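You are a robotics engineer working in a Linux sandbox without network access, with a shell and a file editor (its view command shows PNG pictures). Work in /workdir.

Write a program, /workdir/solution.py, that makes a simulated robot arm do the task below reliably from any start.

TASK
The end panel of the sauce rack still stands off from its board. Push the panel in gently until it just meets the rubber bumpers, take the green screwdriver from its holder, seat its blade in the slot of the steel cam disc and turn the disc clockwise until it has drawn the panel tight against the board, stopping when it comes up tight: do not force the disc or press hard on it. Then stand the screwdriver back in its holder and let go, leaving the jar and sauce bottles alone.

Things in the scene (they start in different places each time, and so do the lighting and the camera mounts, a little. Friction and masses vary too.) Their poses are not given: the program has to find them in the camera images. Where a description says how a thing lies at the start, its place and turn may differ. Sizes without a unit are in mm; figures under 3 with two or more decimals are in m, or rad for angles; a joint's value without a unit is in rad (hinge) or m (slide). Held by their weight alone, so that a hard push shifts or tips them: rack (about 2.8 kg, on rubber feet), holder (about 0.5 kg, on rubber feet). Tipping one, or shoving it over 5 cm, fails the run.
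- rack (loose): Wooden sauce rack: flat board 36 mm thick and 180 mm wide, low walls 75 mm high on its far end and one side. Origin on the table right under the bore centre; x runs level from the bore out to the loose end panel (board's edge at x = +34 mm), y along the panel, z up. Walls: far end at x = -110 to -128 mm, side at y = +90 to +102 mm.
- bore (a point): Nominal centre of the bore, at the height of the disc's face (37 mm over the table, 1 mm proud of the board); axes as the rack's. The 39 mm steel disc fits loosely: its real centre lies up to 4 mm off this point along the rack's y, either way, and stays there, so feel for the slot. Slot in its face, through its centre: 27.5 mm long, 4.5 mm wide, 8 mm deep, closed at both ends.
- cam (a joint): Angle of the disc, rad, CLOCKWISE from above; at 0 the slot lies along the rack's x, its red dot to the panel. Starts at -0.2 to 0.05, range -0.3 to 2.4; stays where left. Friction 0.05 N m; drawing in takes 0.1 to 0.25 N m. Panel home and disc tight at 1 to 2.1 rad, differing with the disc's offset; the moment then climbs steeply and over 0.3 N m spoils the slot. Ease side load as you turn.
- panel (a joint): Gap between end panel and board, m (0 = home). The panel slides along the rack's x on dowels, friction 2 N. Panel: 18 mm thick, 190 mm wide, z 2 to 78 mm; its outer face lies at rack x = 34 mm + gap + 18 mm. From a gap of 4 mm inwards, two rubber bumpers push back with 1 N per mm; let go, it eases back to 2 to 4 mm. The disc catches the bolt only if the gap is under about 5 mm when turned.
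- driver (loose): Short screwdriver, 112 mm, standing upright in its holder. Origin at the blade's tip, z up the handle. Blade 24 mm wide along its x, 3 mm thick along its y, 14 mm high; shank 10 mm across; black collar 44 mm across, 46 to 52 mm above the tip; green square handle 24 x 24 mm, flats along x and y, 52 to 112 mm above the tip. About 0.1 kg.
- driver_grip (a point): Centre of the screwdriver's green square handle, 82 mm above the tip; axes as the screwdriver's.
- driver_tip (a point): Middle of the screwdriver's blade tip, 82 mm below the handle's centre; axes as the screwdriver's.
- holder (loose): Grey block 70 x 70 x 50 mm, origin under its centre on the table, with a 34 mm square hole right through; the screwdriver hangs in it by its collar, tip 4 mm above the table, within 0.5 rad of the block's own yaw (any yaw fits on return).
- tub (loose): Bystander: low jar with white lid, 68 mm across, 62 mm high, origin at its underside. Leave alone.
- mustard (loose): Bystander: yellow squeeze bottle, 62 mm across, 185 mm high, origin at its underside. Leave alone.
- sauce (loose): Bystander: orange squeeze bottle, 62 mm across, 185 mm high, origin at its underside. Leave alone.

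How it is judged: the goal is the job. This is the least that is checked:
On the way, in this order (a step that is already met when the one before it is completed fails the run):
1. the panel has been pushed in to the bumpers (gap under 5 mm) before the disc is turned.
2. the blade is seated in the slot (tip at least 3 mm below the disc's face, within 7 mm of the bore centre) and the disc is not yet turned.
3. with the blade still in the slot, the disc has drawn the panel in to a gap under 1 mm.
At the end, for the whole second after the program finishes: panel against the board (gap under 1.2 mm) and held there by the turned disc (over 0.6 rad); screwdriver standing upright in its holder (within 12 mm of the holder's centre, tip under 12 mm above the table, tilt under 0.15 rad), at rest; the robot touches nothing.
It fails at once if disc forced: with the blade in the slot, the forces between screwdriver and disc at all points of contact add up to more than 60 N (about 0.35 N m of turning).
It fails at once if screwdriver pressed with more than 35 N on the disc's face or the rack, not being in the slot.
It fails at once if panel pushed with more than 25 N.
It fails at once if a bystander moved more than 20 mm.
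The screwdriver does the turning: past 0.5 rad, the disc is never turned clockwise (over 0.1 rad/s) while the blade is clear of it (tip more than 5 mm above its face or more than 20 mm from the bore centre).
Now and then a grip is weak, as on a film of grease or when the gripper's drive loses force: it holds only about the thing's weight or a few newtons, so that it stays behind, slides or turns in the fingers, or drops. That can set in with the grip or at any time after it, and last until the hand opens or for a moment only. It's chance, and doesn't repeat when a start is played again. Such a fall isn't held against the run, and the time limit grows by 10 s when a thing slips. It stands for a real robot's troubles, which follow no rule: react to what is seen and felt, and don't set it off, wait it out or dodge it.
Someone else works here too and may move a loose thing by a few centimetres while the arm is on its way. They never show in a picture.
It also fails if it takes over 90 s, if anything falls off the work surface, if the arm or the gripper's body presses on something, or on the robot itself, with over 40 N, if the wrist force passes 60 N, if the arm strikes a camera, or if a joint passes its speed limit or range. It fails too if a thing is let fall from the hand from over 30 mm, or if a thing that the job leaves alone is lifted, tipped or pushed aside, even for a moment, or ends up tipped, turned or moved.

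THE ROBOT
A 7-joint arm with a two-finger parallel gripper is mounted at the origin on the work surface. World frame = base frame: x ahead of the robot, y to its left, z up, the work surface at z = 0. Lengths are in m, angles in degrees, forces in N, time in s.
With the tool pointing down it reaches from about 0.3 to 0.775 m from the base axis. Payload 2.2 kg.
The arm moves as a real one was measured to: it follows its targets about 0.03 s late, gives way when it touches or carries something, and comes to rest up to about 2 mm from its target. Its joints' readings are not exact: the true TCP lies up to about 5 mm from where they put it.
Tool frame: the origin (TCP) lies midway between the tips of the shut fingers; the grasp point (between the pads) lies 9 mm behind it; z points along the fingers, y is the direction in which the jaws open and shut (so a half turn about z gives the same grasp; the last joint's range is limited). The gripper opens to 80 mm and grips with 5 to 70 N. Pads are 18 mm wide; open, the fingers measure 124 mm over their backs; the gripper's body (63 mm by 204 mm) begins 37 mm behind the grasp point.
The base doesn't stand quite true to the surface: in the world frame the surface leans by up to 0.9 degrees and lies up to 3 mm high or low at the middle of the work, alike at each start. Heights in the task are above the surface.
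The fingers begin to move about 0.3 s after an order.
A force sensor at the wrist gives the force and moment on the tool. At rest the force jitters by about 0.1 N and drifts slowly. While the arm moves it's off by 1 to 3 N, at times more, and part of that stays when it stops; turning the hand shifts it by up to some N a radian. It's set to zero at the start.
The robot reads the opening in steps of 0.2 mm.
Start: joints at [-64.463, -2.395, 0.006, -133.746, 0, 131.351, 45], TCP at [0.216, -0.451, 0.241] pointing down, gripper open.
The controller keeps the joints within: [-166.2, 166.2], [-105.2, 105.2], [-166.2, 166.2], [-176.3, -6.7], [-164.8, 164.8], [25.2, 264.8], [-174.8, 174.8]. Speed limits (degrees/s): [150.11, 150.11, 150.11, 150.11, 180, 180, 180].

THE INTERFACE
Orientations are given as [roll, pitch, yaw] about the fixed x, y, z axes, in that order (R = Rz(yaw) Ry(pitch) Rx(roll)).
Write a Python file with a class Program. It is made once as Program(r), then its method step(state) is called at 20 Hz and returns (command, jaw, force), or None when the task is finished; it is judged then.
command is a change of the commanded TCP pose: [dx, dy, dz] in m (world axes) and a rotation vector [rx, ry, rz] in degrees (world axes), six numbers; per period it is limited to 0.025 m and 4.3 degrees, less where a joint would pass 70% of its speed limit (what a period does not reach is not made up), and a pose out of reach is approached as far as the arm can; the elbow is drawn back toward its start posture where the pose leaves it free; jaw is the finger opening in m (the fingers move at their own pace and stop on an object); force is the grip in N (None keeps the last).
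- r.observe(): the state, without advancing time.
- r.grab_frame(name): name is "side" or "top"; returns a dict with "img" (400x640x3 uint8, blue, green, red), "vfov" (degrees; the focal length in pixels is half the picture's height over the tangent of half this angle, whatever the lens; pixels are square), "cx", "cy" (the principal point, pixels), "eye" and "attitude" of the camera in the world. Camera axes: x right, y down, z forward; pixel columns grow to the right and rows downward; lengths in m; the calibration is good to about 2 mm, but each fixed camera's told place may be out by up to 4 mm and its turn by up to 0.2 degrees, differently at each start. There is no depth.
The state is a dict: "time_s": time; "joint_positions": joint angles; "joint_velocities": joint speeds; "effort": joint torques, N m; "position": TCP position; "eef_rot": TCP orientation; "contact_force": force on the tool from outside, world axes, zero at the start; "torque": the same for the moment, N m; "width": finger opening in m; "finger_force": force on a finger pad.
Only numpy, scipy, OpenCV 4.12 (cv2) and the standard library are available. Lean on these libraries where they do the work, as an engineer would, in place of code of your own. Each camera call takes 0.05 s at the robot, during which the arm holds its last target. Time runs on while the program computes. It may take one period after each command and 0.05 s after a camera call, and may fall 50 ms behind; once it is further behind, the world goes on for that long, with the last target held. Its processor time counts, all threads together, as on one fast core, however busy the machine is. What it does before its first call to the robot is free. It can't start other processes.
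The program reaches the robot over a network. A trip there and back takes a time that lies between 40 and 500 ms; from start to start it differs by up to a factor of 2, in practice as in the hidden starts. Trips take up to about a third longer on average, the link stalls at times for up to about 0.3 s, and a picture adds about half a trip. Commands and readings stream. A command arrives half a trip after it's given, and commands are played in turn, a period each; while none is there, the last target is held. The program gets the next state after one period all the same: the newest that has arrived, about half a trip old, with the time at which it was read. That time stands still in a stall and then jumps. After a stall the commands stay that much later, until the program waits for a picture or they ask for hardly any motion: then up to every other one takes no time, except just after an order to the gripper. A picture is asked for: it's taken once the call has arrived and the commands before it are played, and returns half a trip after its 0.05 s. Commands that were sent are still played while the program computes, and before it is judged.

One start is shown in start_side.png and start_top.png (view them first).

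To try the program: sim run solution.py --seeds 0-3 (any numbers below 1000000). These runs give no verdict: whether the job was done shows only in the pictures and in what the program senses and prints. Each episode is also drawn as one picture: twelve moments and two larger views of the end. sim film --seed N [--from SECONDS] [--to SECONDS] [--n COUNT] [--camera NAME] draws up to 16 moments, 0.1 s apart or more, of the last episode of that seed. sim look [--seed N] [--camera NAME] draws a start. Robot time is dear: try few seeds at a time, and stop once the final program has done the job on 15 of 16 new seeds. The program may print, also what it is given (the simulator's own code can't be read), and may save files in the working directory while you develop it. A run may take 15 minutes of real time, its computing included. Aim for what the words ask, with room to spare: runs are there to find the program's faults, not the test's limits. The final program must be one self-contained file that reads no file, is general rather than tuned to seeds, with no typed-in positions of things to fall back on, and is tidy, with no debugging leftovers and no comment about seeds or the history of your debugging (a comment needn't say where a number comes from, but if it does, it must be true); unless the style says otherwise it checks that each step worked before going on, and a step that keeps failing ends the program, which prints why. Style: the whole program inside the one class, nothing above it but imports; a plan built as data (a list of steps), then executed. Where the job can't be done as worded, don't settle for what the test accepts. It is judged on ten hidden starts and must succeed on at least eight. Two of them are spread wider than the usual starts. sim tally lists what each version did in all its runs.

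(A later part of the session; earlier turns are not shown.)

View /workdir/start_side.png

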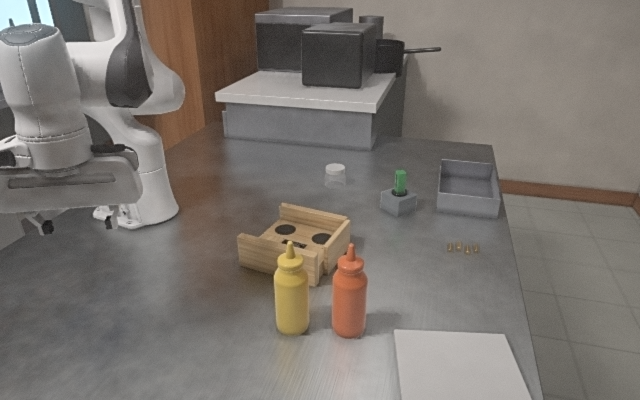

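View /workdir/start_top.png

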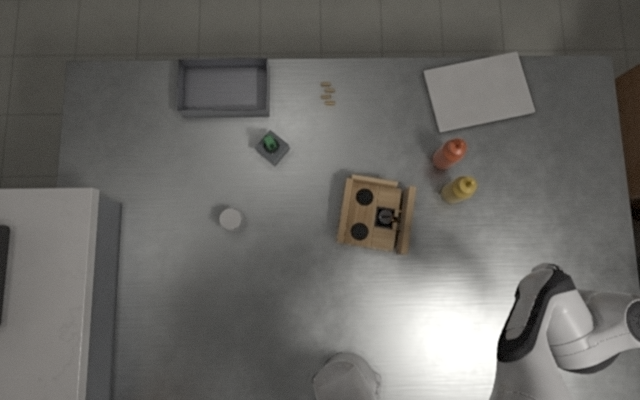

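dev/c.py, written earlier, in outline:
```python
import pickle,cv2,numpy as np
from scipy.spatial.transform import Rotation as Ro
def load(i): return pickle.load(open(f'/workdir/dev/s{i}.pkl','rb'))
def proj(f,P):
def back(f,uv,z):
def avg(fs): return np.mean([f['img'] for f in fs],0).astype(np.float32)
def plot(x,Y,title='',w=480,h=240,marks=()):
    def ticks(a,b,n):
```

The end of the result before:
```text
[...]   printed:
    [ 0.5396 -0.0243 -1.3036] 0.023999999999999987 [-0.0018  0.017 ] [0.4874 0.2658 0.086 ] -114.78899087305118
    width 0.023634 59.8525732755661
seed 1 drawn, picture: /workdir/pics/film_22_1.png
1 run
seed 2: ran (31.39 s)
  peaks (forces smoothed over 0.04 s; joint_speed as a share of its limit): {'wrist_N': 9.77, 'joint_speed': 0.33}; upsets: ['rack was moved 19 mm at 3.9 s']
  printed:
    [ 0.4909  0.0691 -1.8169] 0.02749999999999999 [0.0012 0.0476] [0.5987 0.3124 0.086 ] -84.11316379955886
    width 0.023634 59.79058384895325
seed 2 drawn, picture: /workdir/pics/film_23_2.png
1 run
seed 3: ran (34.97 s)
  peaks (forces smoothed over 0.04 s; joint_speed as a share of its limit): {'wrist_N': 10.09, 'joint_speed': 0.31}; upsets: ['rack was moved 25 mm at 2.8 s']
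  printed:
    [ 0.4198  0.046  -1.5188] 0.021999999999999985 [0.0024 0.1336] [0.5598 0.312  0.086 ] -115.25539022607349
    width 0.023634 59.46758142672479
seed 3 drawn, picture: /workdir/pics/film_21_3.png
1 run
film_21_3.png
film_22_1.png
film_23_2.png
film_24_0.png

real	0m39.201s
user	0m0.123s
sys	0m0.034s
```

```bash
cd /workdir/dev; cat > pl.py <<'E'
from c import *; import sys
def getlog(s):
    d=pickle.load(open(f'/workdir/dev/logs/{s}.pkl','rb'));L=d['L'];A={k:np.array([l[k] for l in L]) for k in L[0]};return d,A
if __name__=='__main__':
  I=[]
  for arg in sys.argv[1:]:
    s,a,b=(arg.split(':')+['0','99'])[:3];d,A=getlog(s);t=A['time_s'];m=(t>=float(a))&(t<=float(b));t=t[m];A={k:v[m] for k,v in A.items()}
    r=d['rack'];R=Ro.from_euler('z',r[2]).as_matrix();M=[(x,n.split('/')[-1][:7]) for x,n in d['M']]
    P=(A['position']-A['position'][0])@R*1e3;G=(A['goal']-A['position'][0])@R*1e3
    e=(Ro.from_quat(A['gturn'])*Ro.from_euler('xyz',A['eef_rot'],degrees=True).inv()).as_rotvec(degrees=True)@R
    k=dict(w=640,h=250,marks=M)
    I+=[plot(t,P,s+' pos',**k),plot(t,(G-P).clip(-8,8),'goal-pos',**k),plot(t,A['contact_force']@R,'F',**k),plot(t,A['torque']@R,'T',**k),plot(t,e.clip(-3,3),'rot err',**k),plot(t,np.c_[A['width']*1e3,A['finger_force']],'w,ff',**k)]
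  cv2.imwrite('/workdir/dev/p.png',tile(I,3))
E
cat > fr.py <<'E'
from pl import *
d,A=getlog(sys.argv[1]);I=[]
for n,t,f in d['F']:
    im=f['img'][40:330,140:520].copy();cv2.putText(im,'%.1f'%t,(5,20),0,.6,(0,0,255));I.append(im)
cv2.imwrite('/workdir/dev/f.png',tile(I[:30],5 if len(I)>16 else 4))
E
python3 pl.py 0 1 3; python3 fr.py 1; python3 -c "
from pl import *
for s in range(4):
  d,A=getlog(s);print([(round(t,1),n) for t,n in d['M']]); print(np.unique(np.diff(A['time_s']).round(2),return_counts=True))"
```

View /workdir/dev/p.png

View /workdir/dev/f.png

View /workdir/pics/film_24_0.png

```text
[(0.0, 'move'), (4.4, 'hold'), (5.6, ''), (9.6, 'hold'), (10.3, 'move'), (15.1, 'hold'), (17.1, 'move'), (17.8, 'hold'), (18.3, 'move'), (22.0, 'hold'), (23.3, ''), (29.3, 'hold'), (30.3, ''), (33.3, 'hold'), (34.3, '')]
(array([0.  , 0.02, 0.03, 0.04, 0.05, 0.06, 0.07, 0.08, 0.1 , 0.18, 0.22,
       0.25, 0.28, 0.42, 0.43, 0.44, 0.46, 0.48, 0.62]), array([ 20,   2,  26, 123, 294, 128,  19,   1,   1,   1,   3,   1,   1,
         1,   1,   1,   1,   2,   1]))
[(0.0, 'move'), (4.8, 'hold'), (5.9, ''), (9.7, 'hold'), (10.4, 'move'), (14.4, 'hold'), (16.4, 'move'), (17.1, 'hold'), (17.6, 'move'), (20.4, 'hold'), (21.4, ''), (23.6, 'hold'), (24.6, ''), (27.6, 'hold'), (28.6, '')]
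(array([0.  , 0.02, 0.03, 0.04, 0.05, 0.06, 0.07, 0.09, 0.15, 0.28, 0.31,
       0.32, 0.33, 0.39]), array([  3,   1,   1,  47, 421,  50,   2,   1,   1,   1,   1,   2,   2,
         1]))
[(0.0, 'move'), (4.4, 'hold'), (5.5, ''), (9.9, 'hold'), (10.6, 'move'), (14.6, 'hold'), (16.6, 'move'), (17.3, 'hold'), (17.8, 'move'), (20.8, 'hold'), (21.9, ''), (24.7, 'hold'), (25.7, ''), (28.7, 'hold'), (29.7, '')]
(array([0.  , 0.01, 0.02, 0.03, 0.04, 0.05, 0.06, 0.07, 0.09, 0.13, 0.15,
       0.19, 0.22, 0.35, 0.4 , 0.41, 0.43, 0.48, 0.5 , 0.55]), array([  9,   2,   1,   9, 126, 240, 134,   6,   1,   1,   1,   1,   1,
         1,   1,   1,   1,   1,   1,   1]))
[(0.0, 'move'), (4.8, 'hold'), (6.0, ''), (13.0, 'hold'), (13.7, 'move'), (17.6, 'hold'), (19.6, 'move'), (20.4, 'hold'), (20.9, 'move'), (23.9, 'hold'), (25.1, ''), (28.2, 'hold'), (29.2, ''), (32.2, 'hold'), (33.2, '')]
(array([0.  , 0.01, 0.02, 0.03, 0.04, 0.05, 0.06, 0.07, 0.08, 0.1 , 0.11,
       0.13, 0.39, 0.46, 0.47, 0.48]), array([  1,   2,   1,  16,  88, 390,  82,  16,   1,   1,   1,   1,   1,
         1,   4,   1]))
```

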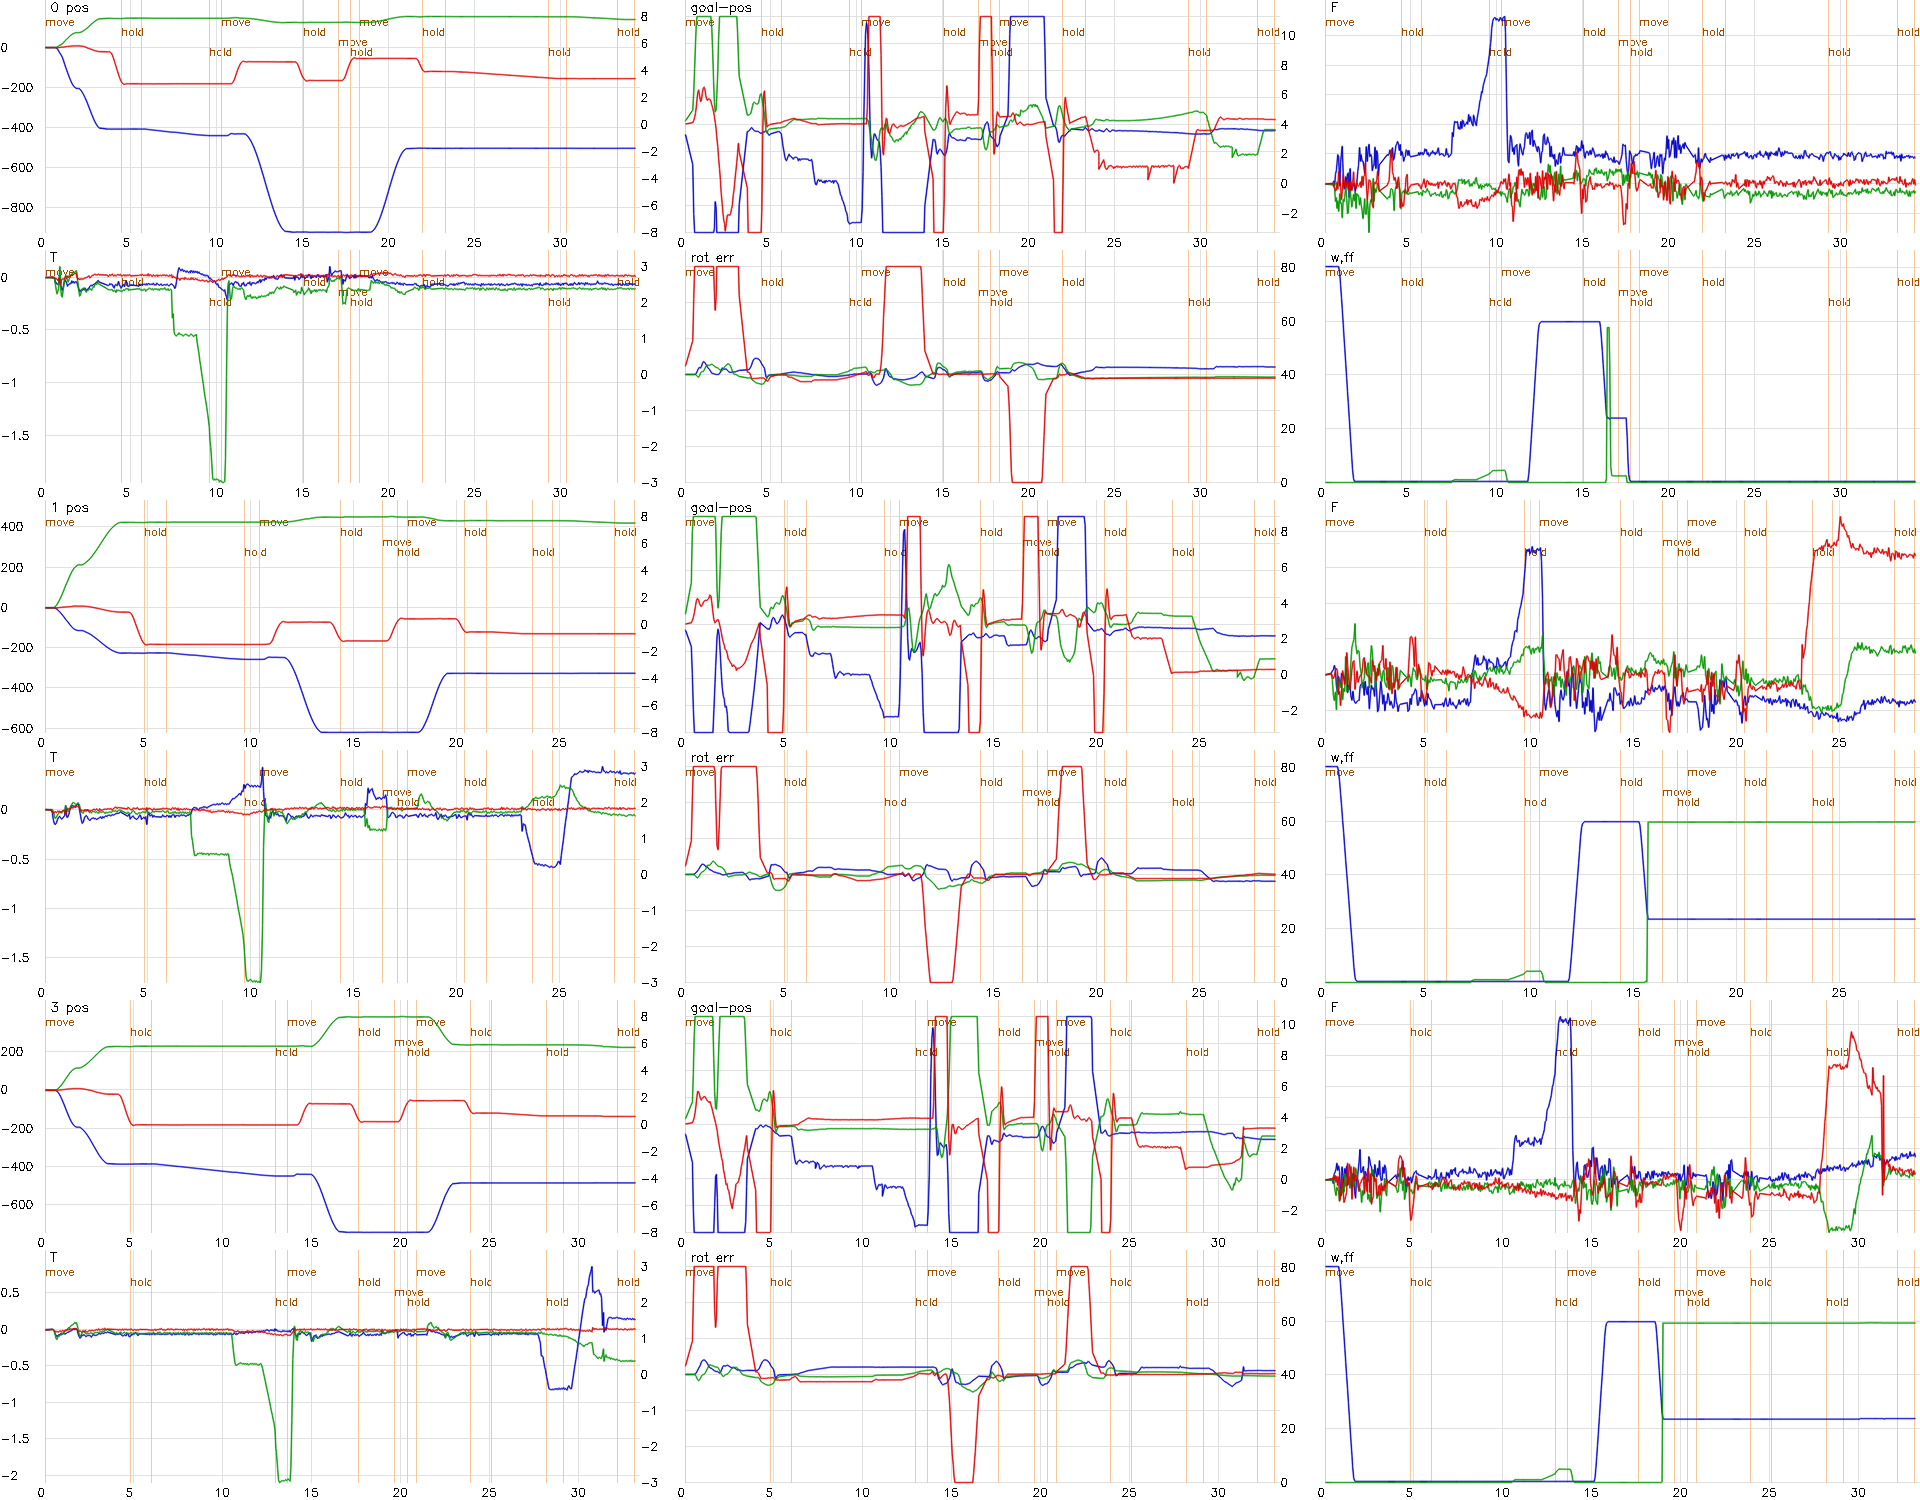

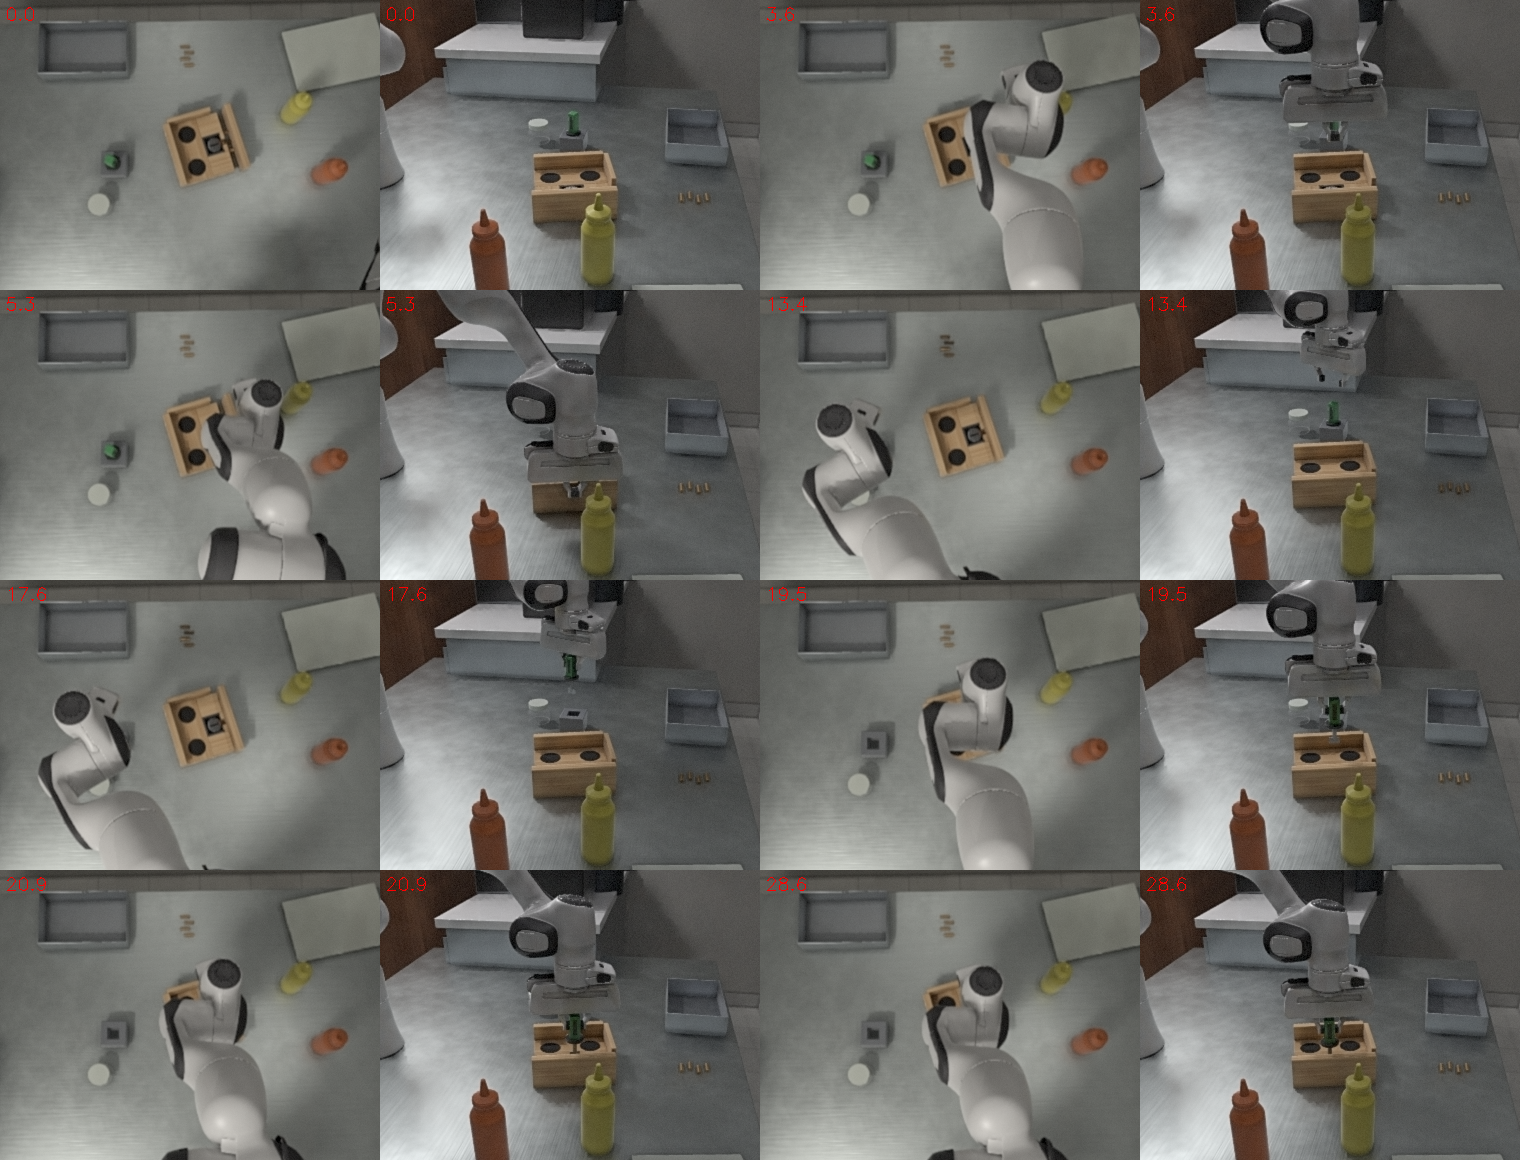

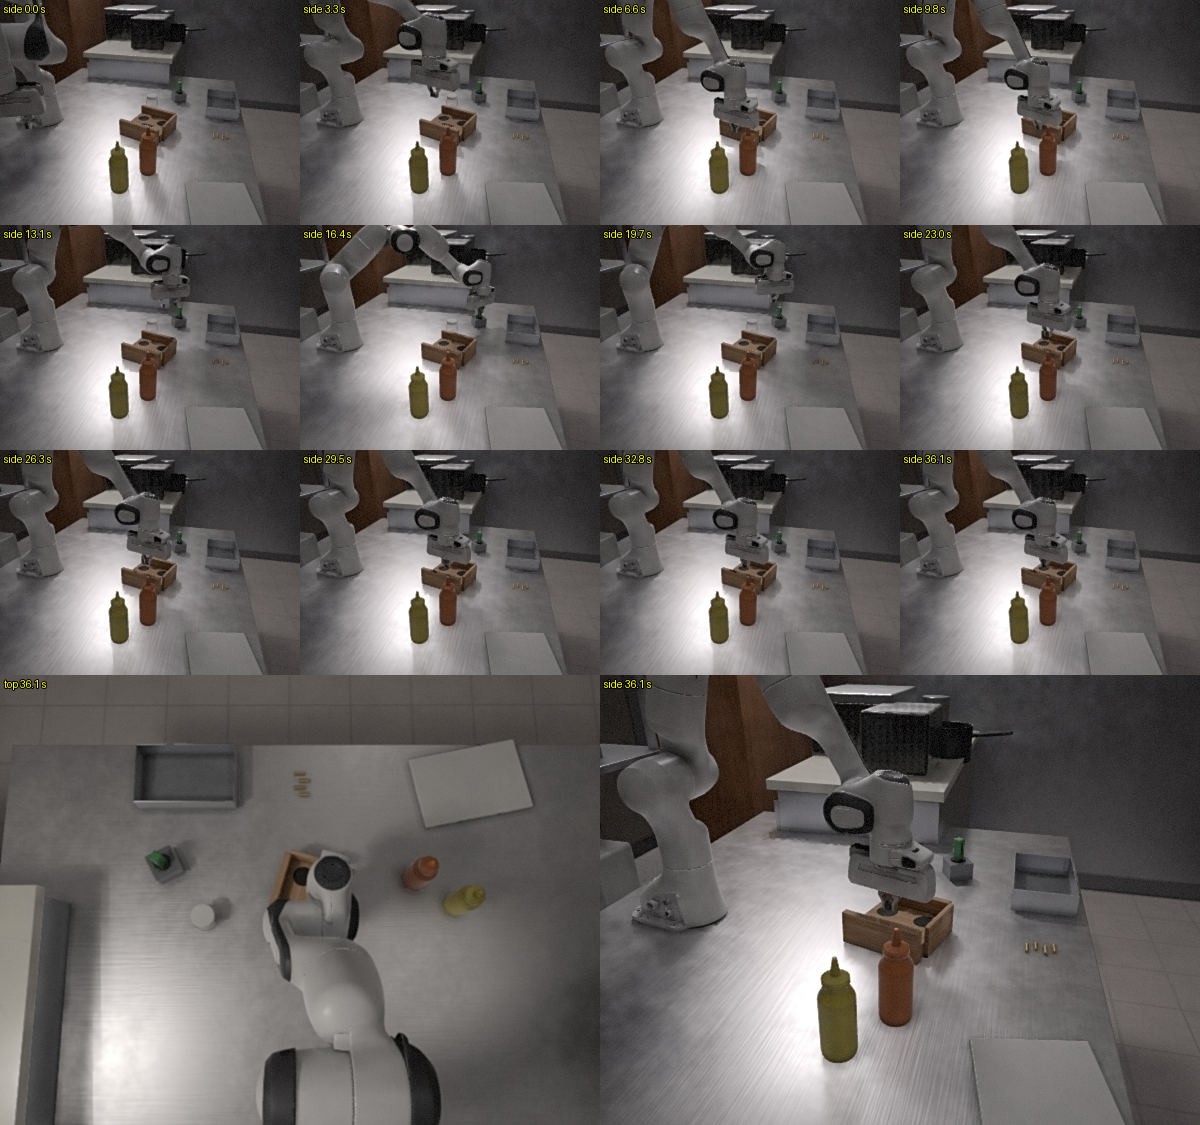

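```bash
cd /workdir/dev; cat > z.py <<'E'
from pl import *
I=[]
for s in (1,2,3):
    d,A=getlog(s)
    for n,t,f in d['F'][8:]:
        k=np.searchsorted(A['time_s'],t+.1);k=min(k,len(A['time_s'])-1);P=A['position'][k]
        if n=='side':
            u,v=proj(f,P-[0,0,.04]).astype(int);I.append(cv2.resize(cv2.convertScaleAbs(f['img'][v-40:v+40,u-40:u+40],alpha=1.5),None,fx=5,fy=5,interpolation=cv2.INTER_CUBIC))
    f=d['F'][-2][2];P=A['position'][np.searchsorted(A['time_s'],d['M'][4][0]+5.5)];P=A['position'][A['finger_force'].__gt__(30).argmax()]
    u,v=proj(f,P*[1,1,0]+[0,0,.05]).astype(int);I.append(cv2.resize(cv2.convertScaleAbs(f['img'][v-25:v+25,u-25:u+25],alpha=1.5),None,fx=8,fy=8,interpolation=cv2.INTER_CUBIC))
cv2.imwrite('f.png',tile(I,5))
for s,t in((2,3.9),(3,2.8)):
    d,A=getlog(s);print(A['position'][np.searchsorted(A['time_s'],t)]-[*d['rack'][:2],0],[f[1] for f in d['F']])
E
python3 z.py; python3 pl.py 1:5.5:11 3:25:34 2:22:30
```

View /workdir/dev/f.png

View /workdir/dev/p.png

```text
[-0.02727939 -0.10159977  0.17402103] [0.0, 0.0, 3.1083, 3.1083, 4.85, 4.85, 13.45, 13.45, 17.8333, 17.8333, 19.6833, 19.6833, 21.275, 21.275, 29.7083, 29.7083]
[-0.03706765 -0.17563526  0.23154892] [0.0, 0.0, 3.4833, 3.4833, 5.3, 5.3, 16.5083, 16.5083, 20.8917, 20.8917, 22.9083, 22.9083, 24.4333, 24.4333, 33.2, 33.2]
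```

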